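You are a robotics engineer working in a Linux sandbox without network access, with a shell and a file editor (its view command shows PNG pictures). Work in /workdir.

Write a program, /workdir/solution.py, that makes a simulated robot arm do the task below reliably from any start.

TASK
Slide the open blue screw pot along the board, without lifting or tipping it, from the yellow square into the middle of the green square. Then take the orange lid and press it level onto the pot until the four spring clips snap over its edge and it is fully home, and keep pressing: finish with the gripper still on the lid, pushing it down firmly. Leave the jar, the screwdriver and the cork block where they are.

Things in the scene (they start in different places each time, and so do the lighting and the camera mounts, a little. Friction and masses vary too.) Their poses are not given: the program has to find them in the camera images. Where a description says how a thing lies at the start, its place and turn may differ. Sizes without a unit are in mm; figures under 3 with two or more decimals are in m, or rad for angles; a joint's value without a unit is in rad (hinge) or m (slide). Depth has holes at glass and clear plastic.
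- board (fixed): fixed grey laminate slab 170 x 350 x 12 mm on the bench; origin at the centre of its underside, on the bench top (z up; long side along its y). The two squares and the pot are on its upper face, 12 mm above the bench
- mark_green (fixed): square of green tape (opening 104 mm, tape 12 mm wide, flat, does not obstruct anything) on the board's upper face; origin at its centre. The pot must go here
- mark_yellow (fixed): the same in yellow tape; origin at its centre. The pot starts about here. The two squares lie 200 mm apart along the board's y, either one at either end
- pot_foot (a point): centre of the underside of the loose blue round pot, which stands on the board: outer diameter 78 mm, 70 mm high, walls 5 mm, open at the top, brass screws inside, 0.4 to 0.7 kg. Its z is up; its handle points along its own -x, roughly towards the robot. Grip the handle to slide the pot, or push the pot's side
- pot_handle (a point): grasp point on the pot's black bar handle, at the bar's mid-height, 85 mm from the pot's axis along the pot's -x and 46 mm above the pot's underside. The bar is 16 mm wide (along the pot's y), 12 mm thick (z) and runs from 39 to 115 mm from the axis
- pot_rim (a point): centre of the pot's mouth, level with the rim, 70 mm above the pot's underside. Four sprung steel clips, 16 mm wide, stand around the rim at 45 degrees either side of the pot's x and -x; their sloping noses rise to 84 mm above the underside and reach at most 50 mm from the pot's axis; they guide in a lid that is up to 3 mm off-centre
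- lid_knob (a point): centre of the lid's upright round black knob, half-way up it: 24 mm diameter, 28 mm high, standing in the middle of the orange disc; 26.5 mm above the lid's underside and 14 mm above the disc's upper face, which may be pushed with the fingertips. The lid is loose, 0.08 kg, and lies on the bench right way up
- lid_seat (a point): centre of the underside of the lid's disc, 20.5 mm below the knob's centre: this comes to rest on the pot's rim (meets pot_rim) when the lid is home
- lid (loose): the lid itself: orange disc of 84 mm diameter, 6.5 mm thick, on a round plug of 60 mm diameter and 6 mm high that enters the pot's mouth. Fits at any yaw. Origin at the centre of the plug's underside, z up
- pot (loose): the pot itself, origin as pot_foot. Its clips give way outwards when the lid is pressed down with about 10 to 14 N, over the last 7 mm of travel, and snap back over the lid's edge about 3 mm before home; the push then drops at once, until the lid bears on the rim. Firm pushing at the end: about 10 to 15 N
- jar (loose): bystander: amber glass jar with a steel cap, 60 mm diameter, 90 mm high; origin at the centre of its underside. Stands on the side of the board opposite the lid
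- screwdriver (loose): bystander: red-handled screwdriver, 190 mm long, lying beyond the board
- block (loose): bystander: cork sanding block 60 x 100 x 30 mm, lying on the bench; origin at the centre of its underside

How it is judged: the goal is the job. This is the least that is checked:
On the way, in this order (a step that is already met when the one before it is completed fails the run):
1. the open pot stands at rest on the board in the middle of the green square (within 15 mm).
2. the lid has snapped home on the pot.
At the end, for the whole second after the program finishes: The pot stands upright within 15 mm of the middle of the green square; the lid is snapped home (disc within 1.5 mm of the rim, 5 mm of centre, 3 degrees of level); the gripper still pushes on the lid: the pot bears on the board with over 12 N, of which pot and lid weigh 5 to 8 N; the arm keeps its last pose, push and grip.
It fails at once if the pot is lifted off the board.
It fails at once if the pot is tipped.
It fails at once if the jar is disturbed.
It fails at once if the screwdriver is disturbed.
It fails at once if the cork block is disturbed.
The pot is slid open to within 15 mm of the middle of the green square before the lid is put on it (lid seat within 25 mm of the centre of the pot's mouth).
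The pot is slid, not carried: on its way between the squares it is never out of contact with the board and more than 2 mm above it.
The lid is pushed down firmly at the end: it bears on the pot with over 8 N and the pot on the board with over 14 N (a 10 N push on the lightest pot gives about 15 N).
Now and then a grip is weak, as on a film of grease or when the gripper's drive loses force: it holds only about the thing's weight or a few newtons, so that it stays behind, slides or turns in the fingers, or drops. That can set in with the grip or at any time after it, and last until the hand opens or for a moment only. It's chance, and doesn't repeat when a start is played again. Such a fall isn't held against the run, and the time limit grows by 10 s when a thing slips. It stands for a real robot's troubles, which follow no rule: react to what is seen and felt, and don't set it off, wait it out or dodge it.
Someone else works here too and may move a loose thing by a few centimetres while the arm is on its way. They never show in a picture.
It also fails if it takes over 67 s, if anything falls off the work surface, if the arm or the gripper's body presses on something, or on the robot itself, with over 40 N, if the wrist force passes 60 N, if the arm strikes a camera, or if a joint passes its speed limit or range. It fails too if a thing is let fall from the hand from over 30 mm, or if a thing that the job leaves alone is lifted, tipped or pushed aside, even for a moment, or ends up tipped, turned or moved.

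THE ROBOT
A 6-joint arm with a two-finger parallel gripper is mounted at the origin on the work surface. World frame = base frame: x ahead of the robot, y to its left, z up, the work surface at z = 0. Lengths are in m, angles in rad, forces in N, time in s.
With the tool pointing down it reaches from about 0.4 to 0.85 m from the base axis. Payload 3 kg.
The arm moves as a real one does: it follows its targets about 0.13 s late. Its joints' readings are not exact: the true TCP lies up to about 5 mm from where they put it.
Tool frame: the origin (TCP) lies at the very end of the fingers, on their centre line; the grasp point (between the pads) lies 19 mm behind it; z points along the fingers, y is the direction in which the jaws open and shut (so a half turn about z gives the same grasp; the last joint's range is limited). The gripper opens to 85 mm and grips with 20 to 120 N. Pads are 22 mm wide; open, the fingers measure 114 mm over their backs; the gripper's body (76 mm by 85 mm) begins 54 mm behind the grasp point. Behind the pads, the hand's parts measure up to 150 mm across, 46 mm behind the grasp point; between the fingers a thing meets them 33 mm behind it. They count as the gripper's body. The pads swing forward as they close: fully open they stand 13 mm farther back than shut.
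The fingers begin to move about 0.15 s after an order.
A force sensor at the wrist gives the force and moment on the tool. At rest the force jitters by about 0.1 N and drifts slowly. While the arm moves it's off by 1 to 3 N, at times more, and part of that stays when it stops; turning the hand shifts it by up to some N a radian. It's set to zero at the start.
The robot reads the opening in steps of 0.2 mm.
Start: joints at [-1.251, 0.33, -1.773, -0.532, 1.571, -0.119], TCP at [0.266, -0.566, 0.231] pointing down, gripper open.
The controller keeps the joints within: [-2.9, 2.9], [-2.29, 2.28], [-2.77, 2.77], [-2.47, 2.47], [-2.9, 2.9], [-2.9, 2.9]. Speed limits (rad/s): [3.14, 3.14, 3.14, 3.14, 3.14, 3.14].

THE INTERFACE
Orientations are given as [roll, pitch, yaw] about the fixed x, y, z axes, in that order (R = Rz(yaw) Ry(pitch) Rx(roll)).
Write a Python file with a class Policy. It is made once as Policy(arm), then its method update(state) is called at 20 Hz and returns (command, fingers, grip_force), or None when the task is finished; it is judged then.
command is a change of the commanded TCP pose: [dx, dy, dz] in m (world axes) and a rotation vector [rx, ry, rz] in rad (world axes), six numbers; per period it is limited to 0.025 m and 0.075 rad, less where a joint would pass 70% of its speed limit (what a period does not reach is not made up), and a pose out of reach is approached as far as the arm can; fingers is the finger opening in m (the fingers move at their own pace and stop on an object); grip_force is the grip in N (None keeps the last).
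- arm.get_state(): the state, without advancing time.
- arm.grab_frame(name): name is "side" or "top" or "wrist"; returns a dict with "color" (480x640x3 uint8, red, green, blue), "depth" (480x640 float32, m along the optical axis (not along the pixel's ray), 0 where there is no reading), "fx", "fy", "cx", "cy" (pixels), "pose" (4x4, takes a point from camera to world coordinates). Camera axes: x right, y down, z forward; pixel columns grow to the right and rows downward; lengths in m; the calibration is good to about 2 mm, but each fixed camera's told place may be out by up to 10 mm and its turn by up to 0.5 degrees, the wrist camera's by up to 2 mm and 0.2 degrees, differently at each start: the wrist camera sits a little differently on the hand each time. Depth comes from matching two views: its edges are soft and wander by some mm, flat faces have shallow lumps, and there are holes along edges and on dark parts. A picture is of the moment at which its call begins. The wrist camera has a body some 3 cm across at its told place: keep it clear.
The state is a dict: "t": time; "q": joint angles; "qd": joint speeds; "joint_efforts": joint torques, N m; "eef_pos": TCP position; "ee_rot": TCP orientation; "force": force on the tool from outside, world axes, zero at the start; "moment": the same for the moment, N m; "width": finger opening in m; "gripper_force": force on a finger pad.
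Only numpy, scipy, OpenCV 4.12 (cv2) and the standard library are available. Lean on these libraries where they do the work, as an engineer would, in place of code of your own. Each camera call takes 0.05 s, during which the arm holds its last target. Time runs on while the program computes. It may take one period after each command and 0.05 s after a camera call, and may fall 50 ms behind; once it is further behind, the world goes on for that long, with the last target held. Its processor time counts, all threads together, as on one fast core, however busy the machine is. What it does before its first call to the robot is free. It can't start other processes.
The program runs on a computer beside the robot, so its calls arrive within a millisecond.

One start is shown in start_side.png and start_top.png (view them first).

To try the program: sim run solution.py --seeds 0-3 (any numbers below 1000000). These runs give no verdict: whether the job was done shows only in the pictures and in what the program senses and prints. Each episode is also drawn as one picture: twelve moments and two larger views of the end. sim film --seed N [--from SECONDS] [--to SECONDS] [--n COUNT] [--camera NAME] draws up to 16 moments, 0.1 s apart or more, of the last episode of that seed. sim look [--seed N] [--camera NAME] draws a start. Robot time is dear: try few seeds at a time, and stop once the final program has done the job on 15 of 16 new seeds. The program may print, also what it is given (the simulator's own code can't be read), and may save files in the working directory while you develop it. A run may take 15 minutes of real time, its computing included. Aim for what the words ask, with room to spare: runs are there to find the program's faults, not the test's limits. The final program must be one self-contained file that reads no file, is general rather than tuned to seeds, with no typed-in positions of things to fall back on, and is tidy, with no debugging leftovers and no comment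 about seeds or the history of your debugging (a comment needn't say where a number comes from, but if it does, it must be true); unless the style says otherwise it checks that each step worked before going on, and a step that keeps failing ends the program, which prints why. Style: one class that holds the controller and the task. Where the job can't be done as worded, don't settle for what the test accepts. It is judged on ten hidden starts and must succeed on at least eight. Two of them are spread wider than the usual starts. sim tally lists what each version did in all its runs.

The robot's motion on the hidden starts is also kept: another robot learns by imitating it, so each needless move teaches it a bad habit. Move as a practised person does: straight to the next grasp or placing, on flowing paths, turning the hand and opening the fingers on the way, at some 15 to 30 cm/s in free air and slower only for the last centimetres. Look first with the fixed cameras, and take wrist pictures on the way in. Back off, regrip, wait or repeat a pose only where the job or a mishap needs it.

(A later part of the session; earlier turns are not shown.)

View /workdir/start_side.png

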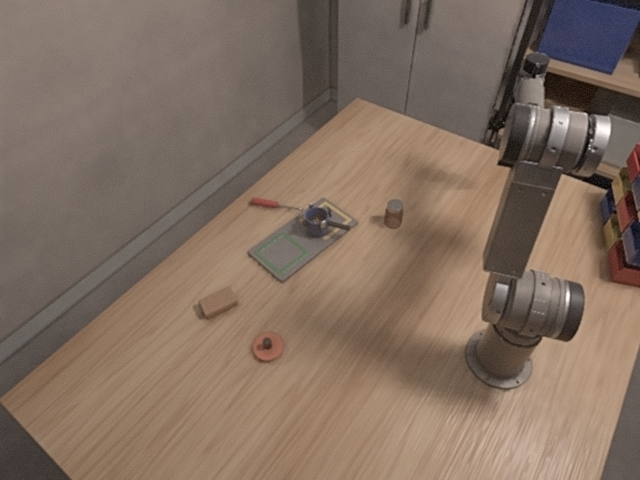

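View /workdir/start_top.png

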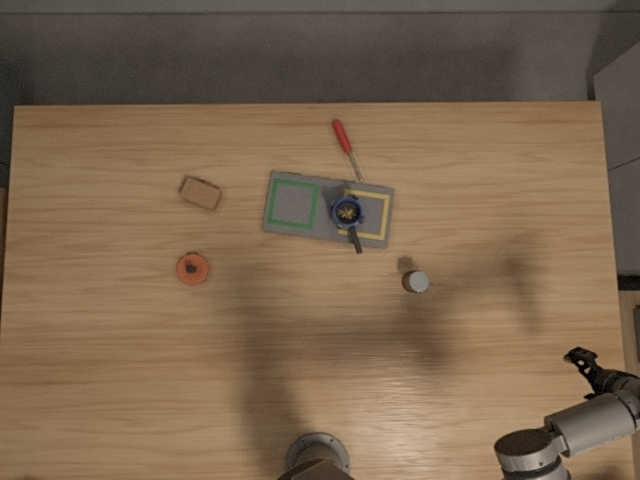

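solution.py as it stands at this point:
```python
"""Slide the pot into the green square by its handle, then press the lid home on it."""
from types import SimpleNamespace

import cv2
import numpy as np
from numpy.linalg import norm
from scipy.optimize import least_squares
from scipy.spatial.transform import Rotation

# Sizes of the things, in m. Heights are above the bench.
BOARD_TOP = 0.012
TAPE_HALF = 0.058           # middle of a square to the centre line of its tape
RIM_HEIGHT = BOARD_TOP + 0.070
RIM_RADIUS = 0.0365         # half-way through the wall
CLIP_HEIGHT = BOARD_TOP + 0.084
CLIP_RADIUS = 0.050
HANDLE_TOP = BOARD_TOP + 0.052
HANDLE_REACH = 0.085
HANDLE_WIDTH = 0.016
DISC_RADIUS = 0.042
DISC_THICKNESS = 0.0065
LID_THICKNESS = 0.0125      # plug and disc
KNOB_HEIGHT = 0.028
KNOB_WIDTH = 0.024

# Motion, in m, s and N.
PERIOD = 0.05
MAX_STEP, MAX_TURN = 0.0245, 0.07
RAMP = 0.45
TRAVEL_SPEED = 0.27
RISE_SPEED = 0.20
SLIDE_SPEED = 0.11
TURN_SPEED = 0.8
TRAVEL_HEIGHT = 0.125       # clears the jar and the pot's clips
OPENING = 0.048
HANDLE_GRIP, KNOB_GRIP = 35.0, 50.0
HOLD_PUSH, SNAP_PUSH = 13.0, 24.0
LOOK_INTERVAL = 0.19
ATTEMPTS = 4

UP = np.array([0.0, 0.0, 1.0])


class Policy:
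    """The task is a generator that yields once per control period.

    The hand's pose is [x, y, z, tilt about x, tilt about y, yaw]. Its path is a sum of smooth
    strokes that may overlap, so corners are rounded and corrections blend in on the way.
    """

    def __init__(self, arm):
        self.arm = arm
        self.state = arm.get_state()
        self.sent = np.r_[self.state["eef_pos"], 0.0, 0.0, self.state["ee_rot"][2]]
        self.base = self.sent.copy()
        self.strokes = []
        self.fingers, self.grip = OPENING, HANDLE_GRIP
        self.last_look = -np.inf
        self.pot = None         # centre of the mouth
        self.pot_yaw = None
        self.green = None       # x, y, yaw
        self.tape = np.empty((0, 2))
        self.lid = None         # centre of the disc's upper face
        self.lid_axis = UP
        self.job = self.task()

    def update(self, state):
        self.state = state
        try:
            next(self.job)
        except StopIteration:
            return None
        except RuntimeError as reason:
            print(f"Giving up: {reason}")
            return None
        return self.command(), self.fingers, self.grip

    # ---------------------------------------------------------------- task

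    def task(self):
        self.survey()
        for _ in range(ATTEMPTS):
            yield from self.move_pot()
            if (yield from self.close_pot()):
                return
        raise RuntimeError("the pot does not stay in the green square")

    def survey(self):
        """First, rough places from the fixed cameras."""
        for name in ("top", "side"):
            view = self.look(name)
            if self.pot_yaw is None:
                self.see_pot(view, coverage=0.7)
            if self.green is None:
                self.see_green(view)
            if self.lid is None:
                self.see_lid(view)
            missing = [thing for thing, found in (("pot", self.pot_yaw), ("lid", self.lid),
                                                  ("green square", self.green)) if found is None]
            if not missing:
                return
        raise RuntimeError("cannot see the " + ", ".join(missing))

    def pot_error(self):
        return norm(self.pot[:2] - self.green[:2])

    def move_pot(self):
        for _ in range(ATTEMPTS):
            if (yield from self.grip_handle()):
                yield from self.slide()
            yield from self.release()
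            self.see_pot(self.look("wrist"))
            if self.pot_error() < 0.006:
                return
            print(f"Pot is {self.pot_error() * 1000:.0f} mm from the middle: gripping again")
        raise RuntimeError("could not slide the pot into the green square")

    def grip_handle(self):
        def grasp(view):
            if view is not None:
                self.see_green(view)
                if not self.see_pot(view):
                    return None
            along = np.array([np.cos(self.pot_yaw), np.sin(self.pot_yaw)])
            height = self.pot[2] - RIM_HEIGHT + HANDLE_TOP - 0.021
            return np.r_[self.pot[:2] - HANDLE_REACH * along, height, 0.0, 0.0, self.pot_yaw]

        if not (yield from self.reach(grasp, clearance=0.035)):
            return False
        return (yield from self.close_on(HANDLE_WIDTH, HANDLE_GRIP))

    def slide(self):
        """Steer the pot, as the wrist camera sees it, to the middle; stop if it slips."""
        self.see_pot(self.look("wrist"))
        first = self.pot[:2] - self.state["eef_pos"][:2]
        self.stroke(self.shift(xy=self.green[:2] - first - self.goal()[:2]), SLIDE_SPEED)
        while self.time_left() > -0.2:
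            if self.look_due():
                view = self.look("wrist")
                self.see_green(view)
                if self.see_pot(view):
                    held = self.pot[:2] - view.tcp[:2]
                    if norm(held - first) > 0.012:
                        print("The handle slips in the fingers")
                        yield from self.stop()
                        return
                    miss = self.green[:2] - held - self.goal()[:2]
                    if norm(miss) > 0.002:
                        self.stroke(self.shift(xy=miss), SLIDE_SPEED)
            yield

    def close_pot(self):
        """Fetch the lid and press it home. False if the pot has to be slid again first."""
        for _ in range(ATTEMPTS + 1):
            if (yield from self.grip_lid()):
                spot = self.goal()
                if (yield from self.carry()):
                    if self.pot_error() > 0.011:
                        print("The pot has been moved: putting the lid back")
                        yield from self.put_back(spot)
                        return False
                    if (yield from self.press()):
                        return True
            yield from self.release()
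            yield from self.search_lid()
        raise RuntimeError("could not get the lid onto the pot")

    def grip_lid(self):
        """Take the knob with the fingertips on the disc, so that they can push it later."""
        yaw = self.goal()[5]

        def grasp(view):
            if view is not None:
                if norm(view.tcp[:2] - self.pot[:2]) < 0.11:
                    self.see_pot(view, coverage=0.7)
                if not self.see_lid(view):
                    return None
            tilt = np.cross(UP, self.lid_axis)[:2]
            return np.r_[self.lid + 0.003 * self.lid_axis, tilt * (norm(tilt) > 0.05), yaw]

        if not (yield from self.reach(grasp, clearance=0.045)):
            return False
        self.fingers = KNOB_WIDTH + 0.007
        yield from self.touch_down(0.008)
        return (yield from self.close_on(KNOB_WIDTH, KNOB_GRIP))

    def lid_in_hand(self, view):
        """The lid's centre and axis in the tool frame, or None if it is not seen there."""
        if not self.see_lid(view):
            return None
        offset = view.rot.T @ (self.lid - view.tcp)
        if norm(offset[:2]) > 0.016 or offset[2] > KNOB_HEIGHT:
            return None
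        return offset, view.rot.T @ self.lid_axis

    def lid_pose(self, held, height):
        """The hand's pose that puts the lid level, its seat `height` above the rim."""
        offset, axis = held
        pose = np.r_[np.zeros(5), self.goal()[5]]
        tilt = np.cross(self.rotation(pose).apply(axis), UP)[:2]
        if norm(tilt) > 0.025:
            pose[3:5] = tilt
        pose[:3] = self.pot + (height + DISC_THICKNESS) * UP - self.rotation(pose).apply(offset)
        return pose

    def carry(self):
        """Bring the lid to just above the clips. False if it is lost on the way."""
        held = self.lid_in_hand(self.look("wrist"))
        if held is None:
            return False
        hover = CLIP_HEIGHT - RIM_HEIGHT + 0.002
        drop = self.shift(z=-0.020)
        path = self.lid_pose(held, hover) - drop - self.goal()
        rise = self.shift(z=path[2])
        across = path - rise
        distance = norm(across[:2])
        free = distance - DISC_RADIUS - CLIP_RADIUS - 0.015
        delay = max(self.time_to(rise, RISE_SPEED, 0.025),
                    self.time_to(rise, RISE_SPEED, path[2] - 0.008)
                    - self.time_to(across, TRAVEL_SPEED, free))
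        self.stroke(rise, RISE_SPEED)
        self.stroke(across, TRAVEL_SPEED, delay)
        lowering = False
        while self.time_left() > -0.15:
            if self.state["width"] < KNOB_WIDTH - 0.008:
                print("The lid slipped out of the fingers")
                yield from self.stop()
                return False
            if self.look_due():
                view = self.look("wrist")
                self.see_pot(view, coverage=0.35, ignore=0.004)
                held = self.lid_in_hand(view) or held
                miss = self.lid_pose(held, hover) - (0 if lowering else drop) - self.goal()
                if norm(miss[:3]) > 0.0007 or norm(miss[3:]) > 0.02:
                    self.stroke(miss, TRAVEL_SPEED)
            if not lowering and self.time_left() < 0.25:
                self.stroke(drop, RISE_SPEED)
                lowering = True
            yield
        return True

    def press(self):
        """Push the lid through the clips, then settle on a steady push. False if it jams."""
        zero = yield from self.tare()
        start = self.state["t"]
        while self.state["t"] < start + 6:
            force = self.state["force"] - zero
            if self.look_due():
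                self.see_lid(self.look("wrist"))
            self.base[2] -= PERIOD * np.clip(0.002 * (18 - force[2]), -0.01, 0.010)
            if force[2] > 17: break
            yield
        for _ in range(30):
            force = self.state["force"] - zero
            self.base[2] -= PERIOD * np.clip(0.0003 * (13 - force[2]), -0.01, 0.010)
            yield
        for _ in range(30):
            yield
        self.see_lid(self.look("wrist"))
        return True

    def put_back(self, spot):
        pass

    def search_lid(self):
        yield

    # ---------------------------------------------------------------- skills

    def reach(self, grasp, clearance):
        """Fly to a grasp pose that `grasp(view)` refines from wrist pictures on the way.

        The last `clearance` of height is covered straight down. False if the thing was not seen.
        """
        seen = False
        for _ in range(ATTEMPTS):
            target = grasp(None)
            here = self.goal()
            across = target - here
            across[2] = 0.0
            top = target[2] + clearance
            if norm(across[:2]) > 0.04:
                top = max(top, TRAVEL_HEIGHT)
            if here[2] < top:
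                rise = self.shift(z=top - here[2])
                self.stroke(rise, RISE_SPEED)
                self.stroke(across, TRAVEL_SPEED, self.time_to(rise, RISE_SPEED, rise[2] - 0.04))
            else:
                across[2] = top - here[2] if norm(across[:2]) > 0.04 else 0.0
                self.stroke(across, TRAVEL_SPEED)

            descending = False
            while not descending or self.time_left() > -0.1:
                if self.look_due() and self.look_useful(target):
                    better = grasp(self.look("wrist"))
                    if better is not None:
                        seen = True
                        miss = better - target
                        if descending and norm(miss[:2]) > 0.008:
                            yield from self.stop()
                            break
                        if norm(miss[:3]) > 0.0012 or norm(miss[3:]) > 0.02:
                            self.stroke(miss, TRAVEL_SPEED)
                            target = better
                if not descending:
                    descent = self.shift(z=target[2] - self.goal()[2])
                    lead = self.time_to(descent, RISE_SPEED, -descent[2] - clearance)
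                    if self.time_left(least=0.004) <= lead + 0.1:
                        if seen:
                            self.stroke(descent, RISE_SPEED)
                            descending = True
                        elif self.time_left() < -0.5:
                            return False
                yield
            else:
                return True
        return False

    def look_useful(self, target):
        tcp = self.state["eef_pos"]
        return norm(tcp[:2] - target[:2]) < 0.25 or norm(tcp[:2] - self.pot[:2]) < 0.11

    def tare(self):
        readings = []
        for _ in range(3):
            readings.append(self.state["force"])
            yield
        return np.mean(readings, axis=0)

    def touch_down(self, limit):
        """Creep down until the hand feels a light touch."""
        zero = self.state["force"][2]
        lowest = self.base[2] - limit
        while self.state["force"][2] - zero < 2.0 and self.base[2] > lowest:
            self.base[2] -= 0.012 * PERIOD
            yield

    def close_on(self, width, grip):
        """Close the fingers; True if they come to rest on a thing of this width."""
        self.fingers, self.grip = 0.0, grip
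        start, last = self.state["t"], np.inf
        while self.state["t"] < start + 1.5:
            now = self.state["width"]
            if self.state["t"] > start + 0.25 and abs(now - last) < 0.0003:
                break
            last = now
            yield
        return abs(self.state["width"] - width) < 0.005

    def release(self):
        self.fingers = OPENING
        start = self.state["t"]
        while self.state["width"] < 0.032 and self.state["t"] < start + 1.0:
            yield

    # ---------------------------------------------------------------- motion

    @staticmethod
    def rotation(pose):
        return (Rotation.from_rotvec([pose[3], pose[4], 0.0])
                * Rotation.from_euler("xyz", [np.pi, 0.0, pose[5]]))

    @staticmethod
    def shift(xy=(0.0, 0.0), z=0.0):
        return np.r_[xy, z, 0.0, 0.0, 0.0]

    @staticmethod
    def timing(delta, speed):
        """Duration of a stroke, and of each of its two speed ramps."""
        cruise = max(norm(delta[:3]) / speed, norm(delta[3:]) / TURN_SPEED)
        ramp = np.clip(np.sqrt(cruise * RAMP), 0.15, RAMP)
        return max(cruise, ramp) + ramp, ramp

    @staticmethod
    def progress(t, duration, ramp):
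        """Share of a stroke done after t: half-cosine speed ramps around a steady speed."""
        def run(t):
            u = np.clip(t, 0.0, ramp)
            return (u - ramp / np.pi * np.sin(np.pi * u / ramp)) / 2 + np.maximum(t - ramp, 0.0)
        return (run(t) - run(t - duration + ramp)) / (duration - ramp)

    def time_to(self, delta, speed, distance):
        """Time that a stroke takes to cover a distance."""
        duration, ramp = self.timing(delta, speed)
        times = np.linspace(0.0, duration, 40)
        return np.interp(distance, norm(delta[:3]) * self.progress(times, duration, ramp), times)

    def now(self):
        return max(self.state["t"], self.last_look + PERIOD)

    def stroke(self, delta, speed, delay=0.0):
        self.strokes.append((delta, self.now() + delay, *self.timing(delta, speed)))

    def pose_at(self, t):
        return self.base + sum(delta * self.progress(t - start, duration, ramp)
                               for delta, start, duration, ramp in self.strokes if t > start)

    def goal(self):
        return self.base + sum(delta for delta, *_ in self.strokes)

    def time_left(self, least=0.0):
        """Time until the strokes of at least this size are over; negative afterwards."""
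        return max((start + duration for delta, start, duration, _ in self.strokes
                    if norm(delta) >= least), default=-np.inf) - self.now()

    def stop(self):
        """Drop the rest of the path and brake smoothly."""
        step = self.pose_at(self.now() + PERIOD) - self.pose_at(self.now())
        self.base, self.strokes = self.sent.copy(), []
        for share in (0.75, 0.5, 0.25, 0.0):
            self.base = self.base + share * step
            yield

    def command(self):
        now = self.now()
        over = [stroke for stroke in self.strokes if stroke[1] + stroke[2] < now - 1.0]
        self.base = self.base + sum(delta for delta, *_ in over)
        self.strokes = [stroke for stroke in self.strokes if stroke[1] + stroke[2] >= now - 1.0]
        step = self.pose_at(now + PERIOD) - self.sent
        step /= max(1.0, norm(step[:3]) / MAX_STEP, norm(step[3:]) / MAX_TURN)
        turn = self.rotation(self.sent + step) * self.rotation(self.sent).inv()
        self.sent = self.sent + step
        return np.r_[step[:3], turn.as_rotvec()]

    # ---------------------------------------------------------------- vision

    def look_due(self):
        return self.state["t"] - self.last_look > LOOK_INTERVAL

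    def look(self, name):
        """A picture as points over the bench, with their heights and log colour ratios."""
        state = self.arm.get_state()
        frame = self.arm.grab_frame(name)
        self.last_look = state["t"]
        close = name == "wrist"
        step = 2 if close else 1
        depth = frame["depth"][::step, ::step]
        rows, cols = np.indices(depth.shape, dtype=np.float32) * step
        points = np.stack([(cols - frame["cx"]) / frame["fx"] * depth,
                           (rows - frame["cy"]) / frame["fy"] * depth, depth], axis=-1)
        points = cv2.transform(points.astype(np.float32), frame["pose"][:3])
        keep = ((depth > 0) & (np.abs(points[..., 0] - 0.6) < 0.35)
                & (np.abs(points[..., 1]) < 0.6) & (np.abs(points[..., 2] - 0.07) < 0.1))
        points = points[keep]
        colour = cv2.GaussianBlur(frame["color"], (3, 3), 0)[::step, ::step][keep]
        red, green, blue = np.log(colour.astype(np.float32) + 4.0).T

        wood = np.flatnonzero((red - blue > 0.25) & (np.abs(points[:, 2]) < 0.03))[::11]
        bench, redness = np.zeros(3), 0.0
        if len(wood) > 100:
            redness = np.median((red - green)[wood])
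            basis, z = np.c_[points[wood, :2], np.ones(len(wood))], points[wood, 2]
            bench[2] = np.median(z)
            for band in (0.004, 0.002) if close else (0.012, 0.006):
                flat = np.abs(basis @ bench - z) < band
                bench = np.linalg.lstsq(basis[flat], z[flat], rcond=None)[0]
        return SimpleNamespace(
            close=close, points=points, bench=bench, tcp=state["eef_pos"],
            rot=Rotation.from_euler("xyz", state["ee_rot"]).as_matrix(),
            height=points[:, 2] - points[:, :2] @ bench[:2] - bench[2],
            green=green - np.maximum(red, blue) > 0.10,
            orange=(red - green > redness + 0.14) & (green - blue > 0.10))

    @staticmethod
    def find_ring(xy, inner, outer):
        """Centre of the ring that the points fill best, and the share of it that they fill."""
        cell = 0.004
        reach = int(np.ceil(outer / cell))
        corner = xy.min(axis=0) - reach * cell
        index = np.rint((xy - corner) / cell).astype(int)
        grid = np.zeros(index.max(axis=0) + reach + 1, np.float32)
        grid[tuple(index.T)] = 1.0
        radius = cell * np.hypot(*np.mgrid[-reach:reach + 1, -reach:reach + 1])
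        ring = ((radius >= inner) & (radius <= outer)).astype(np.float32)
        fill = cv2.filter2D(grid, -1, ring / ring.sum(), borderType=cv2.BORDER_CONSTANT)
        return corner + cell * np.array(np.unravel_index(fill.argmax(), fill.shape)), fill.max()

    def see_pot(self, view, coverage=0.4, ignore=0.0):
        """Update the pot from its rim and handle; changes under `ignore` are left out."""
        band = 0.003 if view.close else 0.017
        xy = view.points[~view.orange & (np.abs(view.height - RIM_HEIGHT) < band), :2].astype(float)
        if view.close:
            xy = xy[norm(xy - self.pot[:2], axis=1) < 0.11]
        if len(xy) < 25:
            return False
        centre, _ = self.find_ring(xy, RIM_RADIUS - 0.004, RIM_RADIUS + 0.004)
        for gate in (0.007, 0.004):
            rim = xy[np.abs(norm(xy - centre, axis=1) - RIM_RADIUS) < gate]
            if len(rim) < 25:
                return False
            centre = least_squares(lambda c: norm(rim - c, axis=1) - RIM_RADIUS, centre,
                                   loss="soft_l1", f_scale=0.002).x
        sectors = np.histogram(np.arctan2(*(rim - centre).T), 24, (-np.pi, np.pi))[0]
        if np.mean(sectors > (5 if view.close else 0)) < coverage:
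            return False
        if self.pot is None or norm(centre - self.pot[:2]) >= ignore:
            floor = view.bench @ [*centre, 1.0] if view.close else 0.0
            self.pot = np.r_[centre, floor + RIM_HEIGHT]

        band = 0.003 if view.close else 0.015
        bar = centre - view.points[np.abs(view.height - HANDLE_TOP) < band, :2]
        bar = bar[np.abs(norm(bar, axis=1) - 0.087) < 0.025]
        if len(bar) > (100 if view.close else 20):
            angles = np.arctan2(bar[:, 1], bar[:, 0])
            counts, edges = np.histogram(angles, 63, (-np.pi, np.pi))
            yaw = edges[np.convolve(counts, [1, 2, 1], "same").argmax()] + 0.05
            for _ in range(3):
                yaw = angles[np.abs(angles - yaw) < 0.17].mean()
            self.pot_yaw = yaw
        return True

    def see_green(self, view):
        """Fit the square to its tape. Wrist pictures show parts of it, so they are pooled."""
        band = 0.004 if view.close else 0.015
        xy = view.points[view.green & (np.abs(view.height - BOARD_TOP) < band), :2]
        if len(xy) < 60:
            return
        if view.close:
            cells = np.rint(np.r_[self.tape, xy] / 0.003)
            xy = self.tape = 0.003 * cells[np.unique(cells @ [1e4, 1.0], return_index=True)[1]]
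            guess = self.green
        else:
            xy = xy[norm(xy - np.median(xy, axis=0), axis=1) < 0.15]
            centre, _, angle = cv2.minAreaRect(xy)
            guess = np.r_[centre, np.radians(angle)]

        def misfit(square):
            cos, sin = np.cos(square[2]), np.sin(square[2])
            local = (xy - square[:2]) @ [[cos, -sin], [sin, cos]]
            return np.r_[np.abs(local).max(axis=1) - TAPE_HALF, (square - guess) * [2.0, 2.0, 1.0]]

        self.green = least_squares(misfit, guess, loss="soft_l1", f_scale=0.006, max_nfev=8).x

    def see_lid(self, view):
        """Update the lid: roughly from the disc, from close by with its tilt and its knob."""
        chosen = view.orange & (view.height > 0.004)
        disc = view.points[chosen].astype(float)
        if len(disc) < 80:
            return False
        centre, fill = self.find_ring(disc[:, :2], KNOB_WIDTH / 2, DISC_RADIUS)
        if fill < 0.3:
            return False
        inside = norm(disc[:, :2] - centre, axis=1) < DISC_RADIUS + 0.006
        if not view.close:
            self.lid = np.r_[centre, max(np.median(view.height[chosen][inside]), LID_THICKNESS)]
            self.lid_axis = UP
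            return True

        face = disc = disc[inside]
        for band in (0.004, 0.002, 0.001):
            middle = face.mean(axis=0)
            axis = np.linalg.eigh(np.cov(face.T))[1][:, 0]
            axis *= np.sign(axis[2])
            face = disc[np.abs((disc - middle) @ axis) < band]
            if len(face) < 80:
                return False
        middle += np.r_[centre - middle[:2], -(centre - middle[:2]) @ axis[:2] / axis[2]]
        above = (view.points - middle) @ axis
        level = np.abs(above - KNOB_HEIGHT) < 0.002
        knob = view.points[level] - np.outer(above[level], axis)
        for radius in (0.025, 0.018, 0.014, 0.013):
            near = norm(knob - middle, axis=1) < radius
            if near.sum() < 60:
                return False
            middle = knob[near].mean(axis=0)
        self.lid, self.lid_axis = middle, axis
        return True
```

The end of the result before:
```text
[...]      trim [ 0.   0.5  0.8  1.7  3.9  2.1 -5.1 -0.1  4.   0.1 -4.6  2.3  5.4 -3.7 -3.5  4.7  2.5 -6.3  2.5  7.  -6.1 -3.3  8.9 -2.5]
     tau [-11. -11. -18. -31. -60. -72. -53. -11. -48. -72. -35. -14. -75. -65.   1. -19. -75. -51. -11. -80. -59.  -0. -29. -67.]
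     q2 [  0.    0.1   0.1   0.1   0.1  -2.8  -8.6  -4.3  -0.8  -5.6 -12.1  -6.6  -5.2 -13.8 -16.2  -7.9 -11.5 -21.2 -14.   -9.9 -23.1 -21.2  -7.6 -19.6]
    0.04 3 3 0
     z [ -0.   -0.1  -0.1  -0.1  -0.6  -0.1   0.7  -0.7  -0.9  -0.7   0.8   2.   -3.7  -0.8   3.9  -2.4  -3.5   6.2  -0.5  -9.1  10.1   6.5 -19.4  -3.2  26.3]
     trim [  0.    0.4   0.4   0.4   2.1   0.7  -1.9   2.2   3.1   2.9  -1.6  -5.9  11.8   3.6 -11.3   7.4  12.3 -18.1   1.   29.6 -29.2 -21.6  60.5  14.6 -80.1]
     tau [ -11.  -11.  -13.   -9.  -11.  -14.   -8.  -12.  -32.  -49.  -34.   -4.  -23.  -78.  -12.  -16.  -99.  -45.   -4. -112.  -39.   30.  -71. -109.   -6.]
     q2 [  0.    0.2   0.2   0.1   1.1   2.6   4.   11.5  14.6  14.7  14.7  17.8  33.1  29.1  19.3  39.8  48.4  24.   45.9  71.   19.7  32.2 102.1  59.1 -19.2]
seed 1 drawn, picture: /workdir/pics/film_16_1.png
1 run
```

```bash
cd /workdir; cat > exp.py <<'E'

_P=Policy
class Policy(_P):
    def hold(s):
        while s.time_left()>-.5: yield
    def task(s):
        u=np.array([np.cos(-1.13),np.sin(-1.13)])
        for r,dr,A,tau,trig in [(.56,-.04,.004,.2,.0005),(.56,-.015,.004,.2,.0005),(.56,-.04,.005,.15,.0003),(.56,-.006,.005,.15,.0003),(.56,-.04,.003,.3,.0005),(.56,-.012,.003,.3,.0005),(.65,-.03,.004,.2,.0005),(.45,-.03,.004,.2,.0005),(.45,.03,0,.2,.0005),(.65,.03,0,.2,.0005)]:
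            s.stroke(np.r_[u*r,.11,0,0,-1.13]-s.goal(),.25); yield from s.hold()
            s.stroke(s.shift(z=-.058),.2); yield from s.hold()
            z0=s.state['eef_pos'][2]; log=[]; trim=0; t0=s.now(); k=None
            d=s.shift(xy=u*dr); s.strokes.append((d,t0,1.8,.45))
            while s.time_left()>0:
                if k is None and -dr*s.progress(s.now()+.05-t0,1.8,.45)>trig: k=s.now()
                new=0 if k is None else A*np.exp(-(s.now()-k)/tau)
                s.base[2]+=new-trim; trim=new
                log.append((s.state['eef_pos'][2]-z0)*1e3); yield
            np.set_printoptions(precision=1,suppress=True,linewidth=250)
            print(r,dr,A,tau,trig,np.array(log)[::2])
E
cat solution.py exp.py > e.py; sim run e.py --seeds 1
```

```text
seed 1: ran (45.55 s)
  peaks (forces smoothed over 0.04 s; joint_speed as a share of its limit): {'wrist_N': 1.22, 'joint_speed': 0.31}
  printed:
    0.56 -0.04 0.004 0.2 0.0005 [ 0.  -0.  -0.  -0.6 -0.7 -1.5 -0.8 -0.4 -0.2 -0.1 -0.1 -0.1 -0.  -0.  -0.  -0.1 -0.1 -0. ]
    0.56 -0.015 0.004 0.2 0.0005 [ 0.  -0.1 -0.2 -0.5 -0.4 -0.6 -1.2 -1.5 -0.8 -0.6 -0.4 -0.4 -0.3 -0.3 -0.3 -0.3 -0.3 -0.3]
    0.56 -0.04 0.005 0.15 0.0003 [ 0.  -0.1 -0.3  0.4 -0.7 -2.1 -1.3 -0.9 -0.7 -0.5 -0.4 -0.4 -0.3 -0.3 -0.3 -0.3 -0.3 -0.3 -0.2]
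    0.56 -0.006 0.005 0.15 0.0003 [ 0.  -0.1 -0.2 -0.3  0.1  0.4 -0.1 -0.7 -1.2 -1.7 -1.8 -0.9 -0.6 -0.5 -0.3 -0.4 -0.3 -0.3]
    0.56 -0.04 0.003 0.3 0.0005 [ 0.  -0.1 -0.2 -1.  -1.6 -1.7 -0.8 -0.4 -0.2 -0.1 -0.1 -0.1 -0.1 -0.1 -0.1 -0.2 -0.2 -0.2 -0.2]
    0.56 -0.012 0.003 0.3 0.0005 [ 0.  -0.1 -0.2 -0.3 -0.9 -1.2 -1.  -1.2 -0.8 -0.4 -0.3 -0.3 -0.2 -0.2 -0.2 -0.3 -0.3 -0.3]
    0.65 -0.03 0.004 0.2 0.0005 [ 0.  -0.1 -0.2 -1.  -1.8 -2.2 -1.2 -0.7 -0.4 -0.3 -0.2 -0.2 -0.2 -0.2 -0.1 -0.2 -0.2 -0.2]
    0.45 -0.03 0.004 0.2 0.0005 [ 0.  -0.1 -0.1  1.   0.7 -0.8 -0.8 -0.5 -0.4 -0.5 -0.4 -0.2 -0.1 -0.1 -0.1 -0.1 -0.1 -0.1]
    0.45 0.03 0 0.2 0.0005 [ 0.  -0.2 -0.2 -0.4 -0.7 -0.3 -0.4 -0.3 -0.3 -0.3 -0.3 -0.3 -0.3 -0.3 -0.3 -0.3 -0.3 -0.3]
    0.65 0.03 0 0.2 0.0005 [ 0.  -0.1 -0.2 -0.7 -1.8 -0.8 -0.6 -0.4 -0.3 -0.3 -0.2 -0.2 -0.1 -0.2 -0.2 -0.2 -0.2 -0.2]
seed 1 drawn, picture: /workdir/pics/film_17_1.png
1 run
```

```bash
cd /workdir; python3 - <<'E'
s=open('solution.py').read()
a=s.index("    def task(self):"); b=s.index("    def survey(self):")
s=s[:a]+'''    def task(self):
        self.survey()
        for _ in range(ATTEMPTS + 1):
            if self.pot_error() > POT_TOLERANCE:
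                yield from self.move_pot()
            if (yield from self.grip_lid()):
                spot = self.goal()
                if (yield from self.carry()):
                    if self.pot_error() > POT_TOLERANCE:
                        print("The pot has been moved: putting the lid back")
                    elif (yield from self.press()):
                        return
                    yield from self.put_back(spot)
            yield from self.release()
            yield from self.search_lid()
        raise RuntimeError("could not get the lid onto the pot")

'''+s[b:]
a=s.index("    def slide(self):"); b=s.index("    # ---------------------------------------------------------------- motion")
s=s[:a]+'''    def slide(self):
        """Steer the pot, as the wrist camera sees it, to the middle; stop if it slips.

        A joint that reverses sticks for a moment, which would rock the pot by its handle. So the
        path is even in radius and bearing, and a brief upward nudge frees the shoulder if it has
        to turn back.
        """
        def polar(xy):
            return np.array([norm(xy), np.arctan2(xy[1], xy[0])])

        self.see_pot(self.look("wrist"))
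        self.base, self.strokes = self.goal(), []
        held = first = self.pot[:2] - self.state["eef_pos"][:2]
        origin, end = self.base.copy(), self.green[:2] - held
        duration, ramp = self.timing(self.shift(xy=end - origin[:2]), SLIDE_SPEED)
        start, nudged = self.now(), None
        while self.now() < start + duration + 0.1:
            if self.look_due():
                view = self.look("wrist")
                self.see_green(view)
                if self.see_pot(view):
                    held = self.pot[:2] - view.tcp[:2]
                if norm(held - first) > 0.012:
                    print("The handle slips in the fingers")
                    return
            miss = self.green[:2] - held - end
            if norm(miss) > 0.002:
                end = end + 0.2 * miss
            share = self.progress(self.now() + PERIOD - start, duration, ramp)
            radius, bearing = (1 - share) * polar(origin[:2]) + share * polar(end)
            if nudged is None and radius < norm(origin[:2]) - 0.0004:
                nudged = self.now()
            nudge = 0.0 if nudged is None else 0.004 * np.exp((nudged - self.now()) / 0.28)
            self.base[:3] = radius * np.cos(bearing), radius * np.sin(bearing), origin[2] + nudge
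            yield

    def grip_lid(self):
        """Take the knob with the fingertips on the disc, so that they can push it later."""
        yaw = self.goal()[5]

        def grasp(view):
            if view is not None:
                self.see_pot(view, coverage=0.75)
                if not self.see_lid(view):
                    return None
            return np.r_[self.lid + 0.003 * self.lid_axis, self.tilt(UP, self.lid_axis), yaw]

        if not (yield from self.reach(grasp, clearance=0.045)):
            return False
        self.fingers = KNOB_WIDTH + 0.005
        if not self.tilt(UP, self.lid_axis).any():
            yield from self.touch_down()
        return (yield from self.close_on(KNOB_WIDTH, KNOB_GRIP))

    def see_held_lid(self, view):
        """Update the lid's centre and axis in the tool frame; False if it is not seen there."""
        if not self.see_lid(view):
            return False
        offset = view.rot.T @ (self.lid - view.tcp)
        if norm(offset[:2]) > 0.016 or offset[2] > KNOB_HEIGHT:
            return False
        self.held, self.held_axis = offset, view.rot.T @ self.lid_axis
        return True

    def holding_lid(self):
        return self.state["width"] > KNOB_WIDTH - 0.008

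    def lid_pose(self, gap):
        """The hand's pose that holds the lid level over the pot, its seat `gap` above the rim."""
        pose = np.r_[np.zeros(5), self.goal()[5]]
        pose[3:5] = self.tilt(self.rotation(pose).apply(self.held_axis), UP)
        pose[:3] = self.pot + (gap + DISC_THICKNESS) * UP - self.rotation(pose).apply(self.held)
        return pose

    def lid_gap(self):
        """Height of the held lid's seat above the rim."""
        lid = self.state["eef_pos"] + Rotation.from_euler("xyz", self.state["ee_rot"]).apply(self.held)
        return lid[2] - DISC_THICKNESS - self.pot[2]

    def carry(self):
        """Bring the lid to just above the clips. False if it is lost on the way."""
        if not self.see_held_lid(self.look("wrist")):
            return False
        if norm(self.lid[:2] - self.pot[:2]) < 0.008 and self.lid_gap() < HOVER_GAP:
            self.stroke(self.lid_pose(self.lid_gap()) - self.goal(), TRIM_SPEED)
            yield from self.finish()    # it lies between the clips: lifting could take the pot along
            return True

        gap = CARRY_GAP
        departure = self.lift_over(self.lid_pose(gap) - self.goal())
        while gap == CARRY_GAP or self.time_left() > 0.0:
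            if not self.holding_lid():
                print("The lid slipped out of the fingers")
                yield from self.stop()
                return False
            if self.look_due():
                view = self.look("wrist")
                self.see_pot(view, coverage=0.35, ignore=0.004)
                if self.pot_error() > POT_TOLERANCE:
                    yield from self.stop()
                    break
                miss = self.see_held_lid(view) * (self.lid_pose(gap) - self.goal())
                if self.now() > departure and (norm(miss[:3]) > 0.0015 or norm(miss[3:]) > 0.02):
                    self.stroke(miss, TRIM_SPEED)
            if gap == CARRY_GAP and self.time_left(least=0.004) < 0.25:
                gap = HOVER_GAP
                self.stroke(self.shift(z=HOVER_GAP - CARRY_GAP), RISE_SPEED)
            yield
        return True

    def lift_over(self, path):
        """Plan a lift and a crossing that clears the clips; returns when the crossing begins."""
        rise = self.shift(z=path[2])
        across = path - rise
        free = norm(across[:2]) - DISC_RADIUS - CLIP_RADIUS - 0.015
        delay = max(self.time_to(rise, RISE_SPEED, 0.03),
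                    self.time_to(rise, RISE_SPEED, path[2] - 0.008)
                    - self.time_to(across, TRAVEL_SPEED, free))
        self.stroke(rise, RISE_SPEED)
        self.stroke(across, TRAVEL_SPEED, delay)
        return self.now() + delay

    def press(self):
        """Push the lid through the clips and keep a firm push on it. False if it jams early.

        The arm's friction keeps whatever force is reached, so that force is neared from below.
        """
        unloaded, zero = [], self.state["force"][2]
        peak, snapped, steady = 0.0, False, 0
        start = last = self.now()
        while steady < 5:
            if not self.holding_lid() or self.now() > start + 7.0:
                break
            if not snapped and peak < 5.0 and self.look_due():
                self.see_held_lid(self.look("wrist"))
            dt, last = max(self.now() - last, PERIOD), self.now()
            gap = self.lid_gap()
            if gap > FIRST_TOUCH_GAP + 0.003 and self.state["force"][2] - zero < 2.0:
                unloaded.append(self.state["force"][2])
                zero = np.mean(unloaded[-6:])
            push = self.state["force"][2] - zero
            peak = max(peak, push)
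            snapped |= gap < HOME_GAP or (gap < 0.004 and push < peak - 3.0)

            if snapped:
                speed = np.clip(0.0006 * (HOLD_PUSH - push), 0.0, 0.005)
                steady = steady + 1 if push > HOLD_PUSH - 1.2 else 0
            elif push > MAX_PUSH:
                break
            elif gap > FIRST_TOUCH_GAP + 0.002 and push < 2.0:
                miss = self.lid_pose(gap)[:2] - self.state["eef_pos"][:2]
                if self.time_left() < -0.2:
                    self.base[:2] += 2.5 * dt * miss
                speed = 0.022 if norm(miss) < 0.0025 else 0.005
            else:
                speed = max(0.0006 * (20.0 - push), 0.003)
            self.base[2] -= speed * dt
            yield

        seen = self.see_held_lid(self.look("wrist"))
        gap, off_centre = self.lid_gap(), norm(self.lid[:2] - self.pot[:2])
        if seen and steady >= 5 and gap < HOME_GAP and off_centre < 0.008:
            print(f"Lid is home, {gap * 1000:.1f} mm off the rim, under a push of {push:.1f} N")
            return True
        if seen and gap < 0.005:
            raise RuntimeError(f"the lid is caught in the clips, {gap * 1000:.1f} mm from home")
        print("The lid does not go in")
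        return False

    def put_back(self, spot):
        """Set the lid down where it was taken from."""
        if not self.holding_lid():
            return
        self.lift_over(np.r_[spot[:2], self.lid_pose(CARRY_GAP)[2], spot[3:]] - self.goal())
        lowered = spot[2] + max(self.held[2], 0.0) + 0.003
        self.stroke(self.shift(z=lowered - self.goal()[2]), RISE_SPEED, self.time_left() - RAMP / 2)
        yield from self.finish()
        yield from self.touch_down()

    def search_lid(self):
        """Find a lid that was lost: from where the hand is, and failing that from higher up."""
        for height in (None, 0.16, 0.26):
            if height is not None:
                self.stroke(self.shift(z=max(height - self.goal()[2], 0.0)), RISE_SPEED)
                yield from self.finish()
            for name in ("wrist", "top", "side"):
                if self.see_lid(self.look(name)):
                    return
                yield
        raise RuntimeError("cannot find the lid lying knob up")

    # ---------------------------------------------------------------- skills

    def reach(self, grasp, clearance):
        """Fly to a grasp pose that `grasp(view)` refines from wrist pictures on the way.

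        The last `clearance` of height is covered straight down. False if the thing was not seen.
        """
        seen = False
        for _ in range(ATTEMPTS):
            target = grasp(None)
            departure = self.cross_to(target, clearance)
            descending = False
            while not descending or self.time_left(least=0.004) > -0.1:
                better = grasp(self.look("wrist")) if self.look_due() and self.near(target) else None
                if better is not None:
                    seen = True
                    miss = better - target
                    to_go = self.sent[2] - target[2]
                    if descending and norm(miss[:2]) > 0.008 and to_go < clearance + 0.03:
                        print("The thing has moved: going in again")
                        yield from self.stop()
                        break
                    if norm(miss[:3]) > 0.0015 or norm(miss[3:]) > 0.025:
                        self.stroke(miss, TRIM_SPEED, max(departure - self.now(), 0.0))
                        target = better
                if not descending:
                    descent = self.shift(z=target[2] - self.goal()[2])
                    lead = self.time_to(descent, RISE_SPEED, -descent[2] - clearance)
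                    if seen and self.time_left(least=0.004) <= lead + 0.1:
                        self.stroke(descent, RISE_SPEED)
                        descending = True
                    elif self.time_left() < -0.5:
                        return False
                yield
            else:
                return True
        return False

    def cross_to(self, target, clearance):
        """Plan the way to above a target; returns when its sideways part begins."""
        across = target - self.goal()
        far = norm(across[:2]) > 0.05
        top = max(target[2] + clearance, TRAVEL_HEIGHT if far else 0.0)
        rise = self.shift(z=max(top - self.goal()[2], 0.0))
        across[2] = min(top - self.goal()[2], 0.0) if far else 0.0
        delay = self.time_to(rise, RISE_SPEED, rise[2] - (0.04 if far else 0.015))
        self.stroke(rise, RISE_SPEED)
        self.stroke(across, TRAVEL_SPEED, delay)
        return self.now() + delay

    def near(self, target):
        """Whether the wrist camera can see the target or the pot."""
        tcp = self.state["eef_pos"]
        return norm(tcp[:2] - target[:2]) < 0.25 or norm(tcp[:2] - self.pot[:2]) < 0.11

    def touch_down(self):
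        """Creep down until the hand feels a touch."""
        zero = self.state["force"][2]
        lowest = self.base[2] - 0.010
        while self.state["force"][2] - zero < 2.0 and self.base[2] > lowest:
            self.base[2] -= 0.009 * PERIOD
            yield
        self.base[2] += self.state["eef_pos"][2] - self.goal()[2]

    def close_on(self, width, grip):
        """Close the fingers; True if they come to rest on a thing of this width."""
        self.fingers, self.grip = 0.0, grip
        start, last = self.state["t"], np.inf
        while self.state["t"] < start + 1.5:
            now = self.state["width"]
            if self.state["t"] > start + 0.25 and abs(now - last) < 0.0005:
                break
            last = now
            yield
        return abs(self.state["width"] - width) < 0.005

    def release(self):
        self.fingers = OPENING
        start, shut = self.state["t"], self.state["width"]
        while self.state["width"] < min(shut + 0.003, OPENING - 0.002) and self.state["t"] < start + 1:
            yield

'''+s[b:]
s=s.replace('''    @staticmethod
    def timing(''','''    @staticmethod
    def tilt(source, target):
        """The tilt that takes one upward axis to another; none if they differ by only noise."""
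        axis = np.cross(source, target)[:2]
        return axis * np.arcsin(norm(axis)) / norm(axis) if norm(axis) > 0.035 else np.zeros(2)

    @staticmethod
    def timing(''')
s=s.replace('''    def stop(self):''','''    def finish(self):
        while self.time_left() > -0.1:
            yield

    def stop(self):''')
s=s.replace("        return np.interp(distance, norm(delta[:3]) * self.progress(times, duration, ramp), times)",
"        covered = norm(delta[:3]) * self.progress(times, duration, ramp)\n        return np.interp(distance, covered, times) if distance > 0.0 else 0.0")
a=s.index("    def see_lid(self")
s=s[:a]+'''    def see_lid(self, view):
        """Update the lid: roughly from afar, from close by with the disc's plane and outline."""
        chosen = view.orange & (view.height > 0.004)
        disc = view.points[chosen].astype(float)
        if len(disc) < 80:
            return False
        centre, fill = self.find_ring(disc[:, :2], KNOB_WIDTH / 2, DISC_RADIUS)
        if fill < 0.35:
            return False
        inside = norm(disc[:, :2] - centre, axis=1) < DISC_RADIUS + 0.012
        if not view.close:
            self.lid = np.r_[centre, max(np.median(view.height[chosen][inside]), LID_THICKNESS)]
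            self.lid_axis = UP
            return True

        # The knob, fingers and clips mirror the orange, so the plane is found by consensus.
        disc = disc[inside]
        sample = disc[::len(disc) // 500 + 1]
        a, b, c = sample[self.random.integers(len(sample), size=(3, 60))]
        normals = np.cross(b - a, c - a)
        normals /= norm(normals, axis=1, keepdims=True) + 1e-12
        votes = (np.abs(sample @ normals.T - np.sum(a * normals, axis=1)) < 0.0007).sum(axis=0)
        best = np.argmax(votes * (np.abs(normals[:, 2]) > 0.7))
        middle, axis = a[best], normals[best]
        for _ in range(2):
            face = disc[np.abs((disc - middle) @ axis) < 0.001]
            if len(face) < 80:
                return False
            middle, axis = face.mean(axis=0), np.linalg.eigh(np.cov(face.T))[1][:, 0]
        axis = axis * np.sign(axis[2])
        if axis[2] < 0.7:
            return False

        plane = Rotation.align_vectors([axis], [UP])[0].as_matrix()[:, :2]
        flat = ((face - middle) @ plane).astype(np.float32)
        outline = cv2.convexHull(flat)[:, 0].astype(float)
        centre = (centre - middle[:2]) @ plane[:2]
        for scale in (0.002, 0.0005):
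            centre = least_squares(lambda c: norm(outline - c, axis=1) - DISC_RADIUS, centre,
                                   loss="cauchy", f_scale=scale).x
        edge = (outline - centre)[np.abs(norm(outline - centre, axis=1) - DISC_RADIUS) < 0.0015]
        if np.count_nonzero(np.histogram(np.arctan2(*edge.T), 12, (-np.pi, np.pi))[0]) < 6:
            return False
        middle = middle + plane @ centre
        if np.sum(norm(view.points - (middle + KNOB_HEIGHT * axis), axis=1) < 0.010) < 15:
            return False
        self.lid, self.lid_axis = middle, axis
        return True
'''
s=s.replace("        self.lid_axis = UP\n        self.job","        self.lid_axis = UP\n        self.held = None        # the same two in the tool frame, while the lid is gripped\n        self.held_axis = None\n        self.random = np.random.default_rng(0)\n        self.job")
a=s.index("# Motion, in m"); b=s.index("UP = ")
s=s[:a]+'''# Heights of the lid's seat above the pot's rim, in m.
CARRY_GAP = 0.038
HOVER_GAP = 0.017           # just over the clips' noses
FIRST_TOUCH_GAP = 0.007
HOME_GAP = 0.0013

# Motion, in m, rad, s and N.
PERIOD = 0.05
MAX_STEP, MAX_TURN = 0.0245, 0.07
RAMP = 0.45
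TRAVEL_SPEED, RISE_SPEED, SLIDE_SPEED, TRIM_SPEED = 0.27, 0.20, 0.12, 0.12
TURN_SPEED = 0.8
TRAVEL_HEIGHT = 0.125       # clears the jar and the pot's clips
OPENING = 0.046
HANDLE_GRIP, KNOB_GRIP = 28.0, 50.0
HOLD_PUSH, MAX_PUSH = 13.0, 28.0
POT_TOLERANCE = 0.011
LOOK_INTERVAL = 0.19
ATTEMPTS = 4

'''+s[b:]
s=s.replace("CLIP_HEIGHT = BOARD_TOP + 0.084\n","")
open('solution.py','w').write(s)
E
cat > off2.py <<'E'
import pickle,glob,numpy as np,time,sys
np.set_printoptions(precision=1,suppress=True,linewidth=200,floatmode='fixed')
from solution import *
class A:
    def get_state(s): return s.f['st']
    def grab_frame(s,n): return s.f
for fn in sorted(glob.glob('data/%s_*.pkl'%sys.argv[1]))[::int(sys.argv[2])]:
    a=A(); a.f=pickle.load(open(fn,'rb'))
    if a.f.get('name','wrist')!='wrist': continue
    p=Policy(a); t=time.time(); v=p.look('wrist'); ok=p.see_lid(v); t=time.time()-t
    if not ok: print(fn[-7:-4],'%.2f'%a.f['st']['t'],'no'); continue
    k=v.points[np.linalg.norm(v.points-(p.lid+.028*p.lid_axis),axis=1)<.0135]; k=k[abs((k-p.lid)@p.lid_axis-.028)<.001]
    print(fn[-7:-4],'%.2f'%a.f['st']['t'],p.lid*1e3,p.lid_axis[:2]*57.3,'h %.1f'%(1e3*(p.lid[2]-v.bench@[*p.lid[:2],1])),'tool',1e3*v.rot.T@(p.lid-v.tcp),'knob',1e3*v.rot.T@(k.mean(0)-p.lid),'%.3f'%t)
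E
python3 off2.py run010 2; python3 off2.py fly333 3
```

```text
002 2.10 [ 491.7 -336.8    8.6] [ 0.4 -0.3] h 12.4 tool [ 55.9 165.6 153.1] knob [  1.0  -0.7 -28.0] 0.058
004 2.50 no
006 2.90 no
008 3.30 no
010 4.05 no
012 4.45 no
014 4.85 no
016 5.25 no
018 5.65 no
020 6.05 no
022 6.45 [ 492.9 -337.0   10.1] [ 0.3 -0.2] h 12.5 tool [-59.2 153.3  30.8] knob [  0.2  -3.2 -28.0] 0.022
024 7.05 [ 492.9 -337.1   10.0] [ 0.4 -0.5] h 12.4 tool [-59.6 152.6  30.8] knob [  0.6  -3.1 -28.0] 0.024
026 7.45 [ 492.2 -337.0    9.7] [ 0.4 -0.4] h 12.4 tool [-58.1 155.7  67.6] knob [  1.5  -0.8 -28.0] 0.023
028 7.85 [ 492.7 -337.4    9.6] [ 0.3 -0.3] h 12.5 tool [-44.6 127.3 111.0] knob [  0.8  -1.3 -28.0] 0.024
030 8.25 [ 493.4 -336.9   10.0] [ 0.2 -0.4] h 12.4 tool [-10.7  33.0  93.2] knob [  1.6  -0.4 -28.0] 0.026
032 8.65 [ 494.3 -336.9   10.7] [ 0.5 -0.4] h 12.5 tool [ 0.8  3.1 21.0] knob [  1.4  -0.1 -28.0] 0.028
034 9.05 [ 494.5 -336.9   10.9] [ 0.4 -0.4] h 12.4 tool [-1.2 -0.4  5.5] knob [  1.5   0.2 -28.0] 0.029
036 9.45 [ 494.6 -337.2   11.0] [ 0.5 -0.4] h 12.5 tool [ 1.2 -1.2  2.4] knob [ -0.4  -0.3 -28.0] 0.028
038 9.90 [ 495.0 -336.0   11.0] [ 0.6 -0.3] h 12.5 tool [-1.6 -0.8  5.3] knob [ -1.0  -0.1 -28.0] 0.031
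040 10.30 [ 494.6 -336.2   10.9] [ 0.4 -0.4] h 12.5 tool [ -0.4 -11.8  19.9] knob [ -0.2  -0.4 -28.0] 0.028
042 10.70 [ 494.9 -338.4   10.6] [ 0.4 -0.3] h 12.5 tool [ 0.3  0.5 51.6] knob [  0.3  -0.7 -28.0] 0.023
044 11.10 [ 494.9 -339.9   10.7] [ 0.5 -0.2] h 12.5 tool [-0.8  3.3 31.0] knob [  0.5  -1.3 -28.0] 0.022
046 11.50 [ 495.0 -339.9   10.8] [ 0.3 -0.4] h 12.4 tool [-1.3  2.3  6.1] knob [  0.6  -0.1 -28.1] 0.030
048 11.90 [ 495.1 -340.2   10.9] [ 0.4 -0.4] h 12.4 tool [-0.2  3.6  0.8] knob [ -0.2   0.3 -28.0] 0.025
050 13.00 [ 495.3 -340.0   10.9] [ 0.5 -0.5] h 12.5 tool [-0.9 -0.1  1.5] knob [ -0.3   0.5 -28.0] 0.026
052 13.40 [ 495.1 -339.6   10.8] [ 0.4 -0.4] h 12.4 tool [-0.7 -6.3 13.4] knob [  0.9   1.5 -28.0] 0.025
054 13.80 [ 494.8 -340.0   10.6] [ 0.5 -0.5] h 12.5 tool [ 2.3 -7.2 47.3] knob [  1.8   0.6 -28.0] 0.027
056 14.20 [ 494.6 -339.5   10.6] [ 0.4 -0.4] h 12.5 tool [-0.7 -0.7 41.2] knob [  1.5   0.5 -28.0] 0.027
058 14.60 [ 495.2 -339.9   10.8] [ 0.4 -0.4] h 12.4 tool [-1.4  0.5  6.2] knob [  1.3   0.2 -28.0] 0.026
060 15.00 [ 495.3 -340.0   10.9] [ 0.4 -0.3] h 12.5 tool [-1.2  1.1  2.7] knob [ -0.5  -0.0 -28.0] 0.025
062 15.40 [ 495.2 -340.4   10.9] [ 0.3 -0.3] h 12.5 tool [-3.0  2.0  5.1] knob [ -0.2  -0.7 -28.1] 0.030
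064 15.80 [ 495.1 -340.3   11.0] [ 0.5 -0.3] h 12.5 tool [-1.8  0.2  5.7] knob [ -0.1  -0.7 -28.0] 0.026
066 16.20 [ 495.1 -340.1   10.9] [ 0.4 -0.4] h 12.4 tool [-0.6 -1.6  5.3] knob [ -0.5  -0.8 -28.0] 0.025
068 16.60 [ 495.2 -340.1   11.0] [ 0.5 -0.3] h 12.4 tool [-1.5  0.5  4.1] knob [ -0.4  -1.4 -28.0] 0.026
070 17.00 [ 495.0 -340.1   10.9] [ 0.4 -0.3] h 12.5 tool [-2.3 -0.5  5.8] knob [  1.1  -2.0 -28.0] 0.026
072 17.40 [ 495.1 -340.2   10.9] [ 0.5 -0.4] h 12.4 tool [ 2.0 -0.9  4.6] knob [  0.8  -1.7 -28.0] 0.025
074 17.80 [ 495.0 -340.2   10.9] [ 0.4 -0.3] h 12.4 tool [-2.1 -1.0  6.4] knob [ -0.2  -1.5 -28.0] 0.024
076 18.20 [ 495.1 -340.0   11.0] [ 0.5 -0.4] h 12.4 tool [-5.9 -0.4  5.9] knob [ -0.1  -1.6 -28.0] 0.027
078 18.60 [ 495.3 -340.3   10.9] [ 0.5 -0.5] h 12.5 tool [-1.5 -1.3  5.9] knob [  1.3  -2.7 -27.8] 0.027
080 19.00 [ 495.1 -340.1   10.9] [ 0.5 -0.5] h 12.4 tool [-0.3 -1.6  6.3] knob [ -0.4  -1.5 -28.0] 0.025
082 19.40 [ 495.2 -340.2   11.0] [ 0.4 -0.3] h 12.5 tool [-5.1  0.3  6.8] knob [ -0.4  -1.7 -28.0] 0.024
084 20.60 [ 496.8 -343.0   10.9] [ 0.6 -0.8] h 12.5 tool [-1.2  0.9  1.7] knob [  1.6  -1.9 -27.9] 0.026
086 21.00 [ 495.4 -341.8   14.1] [ 1.2 -2.1] h 15.7 tool [-1.2  1.0  1.9] knob [  1.9  -1.8 -27.9] 0.025
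088 21.40 [ 502.7 -329.6   81.8] [-0.3 -0.6] h 83.9 tool [-1.3  1.2  1.9] knob [  1.8  -1.9 -27.9] 0.026
090 21.80 [ 545.5 -235.7  115.6] [-1.9 -0.4] h 118.0 tool [-1.4  1.2  1.9] knob [  1.9  -2.1 -27.9] 0.025
092 22.20 [ 585.4 -157.8  115.9] [-2.3 -1.0] h 118.2 tool [-1.5  1.0  1.9] knob [  2.0  -1.8 -27.9] 0.026
094 22.60 [ 591.4 -152.6  102.7] [-1.7 -0.4] h 104.9 tool [-1.4  1.3  1.8] knob [  1.9  -2.1 -27.8] 0.025
096 23.10 [ 591.6 -149.5  101.4] [-2.6 -0.9] h 103.6 tool [-1.4  1.2  1.9] knob [  2.1  -2.4 -27.9] 0.026
098 23.50 [ 590.6 -150.9   99.0] [-2.5 -0.9] h 101.3 tool [-1.2  0.6  1.9] knob [  1.7  -1.6 -27.9] 0.025
100 23.90 [ 590.4 -151.3   96.0] [-2.7 -1.0] h 98.2 tool [-1.3  0.8  1.9] knob [  2.0  -1.8 -27.9] 0.028
102 24.30 [ 590.7 -151.2   93.4] [-2.2 -0.9] h 95.6 tool [-1.4  0.7  1.9] knob [  2.0  -1.9 -27.9] 0.027
104 24.70 [ 591.2 -150.3   91.1] [-2.6 -0.9] h 93.3 tool [-1.0 -0.3  1.9] knob [  1.8  -0.6 -28.0] 0.028
106 25.10 [ 591.5 -150.8   88.5] [-3.0 -1.1] h 90.7 tool [-1.0  0.1  1.9] knob [  1.6  -0.9 -28.0] 0.029
000 3.05 no
003 3.50 no
006 3.95 no
009 4.40 no
012 4.85 no
015 5.30 no
018 5.75 no
021 7.45 no
024 7.90 no
027 8.35 no
030 8.80 [585.9 329.8  10.1] [0.2 0.0] h 12.4 tool [ -37.1 -168.4  126.1] knob [  0.9   0.4 -27.9] 0.029
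033 9.25 [586.4 330.2  10.1] [ 0.3 -0.1] h 12.4 tool [-11.6 -83.6 123.4] knob [  0.3   1.4 -28.0] 0.017
036 9.70 [584.3 329.3  10.3] [0.1 0.2] h 12.4 tool [  5.8 -19.8 121.2] knob [  1.3  -0.7 -27.9] 0.018
039 10.15 [584.1 329.6  10.3] [0.2 0.3] h 12.3 tool [ 10.4  -2.4 120.3] knob [  1.4  -0.7 -28.0] 0.019
042 10.65 [585.0 331.1  10.4] [0.3 0.3] h 12.4 tool [  8.8  -1.7 108.5] knob [  1.7   0.8 -28.0] 0.018
045 11.10 [584.5 329.9  10.6] [0.3 0.1] h 12.4 tool [ 9.8 -1.7 49.2] knob [  1.7  -0.6 -28.0] 0.020
```

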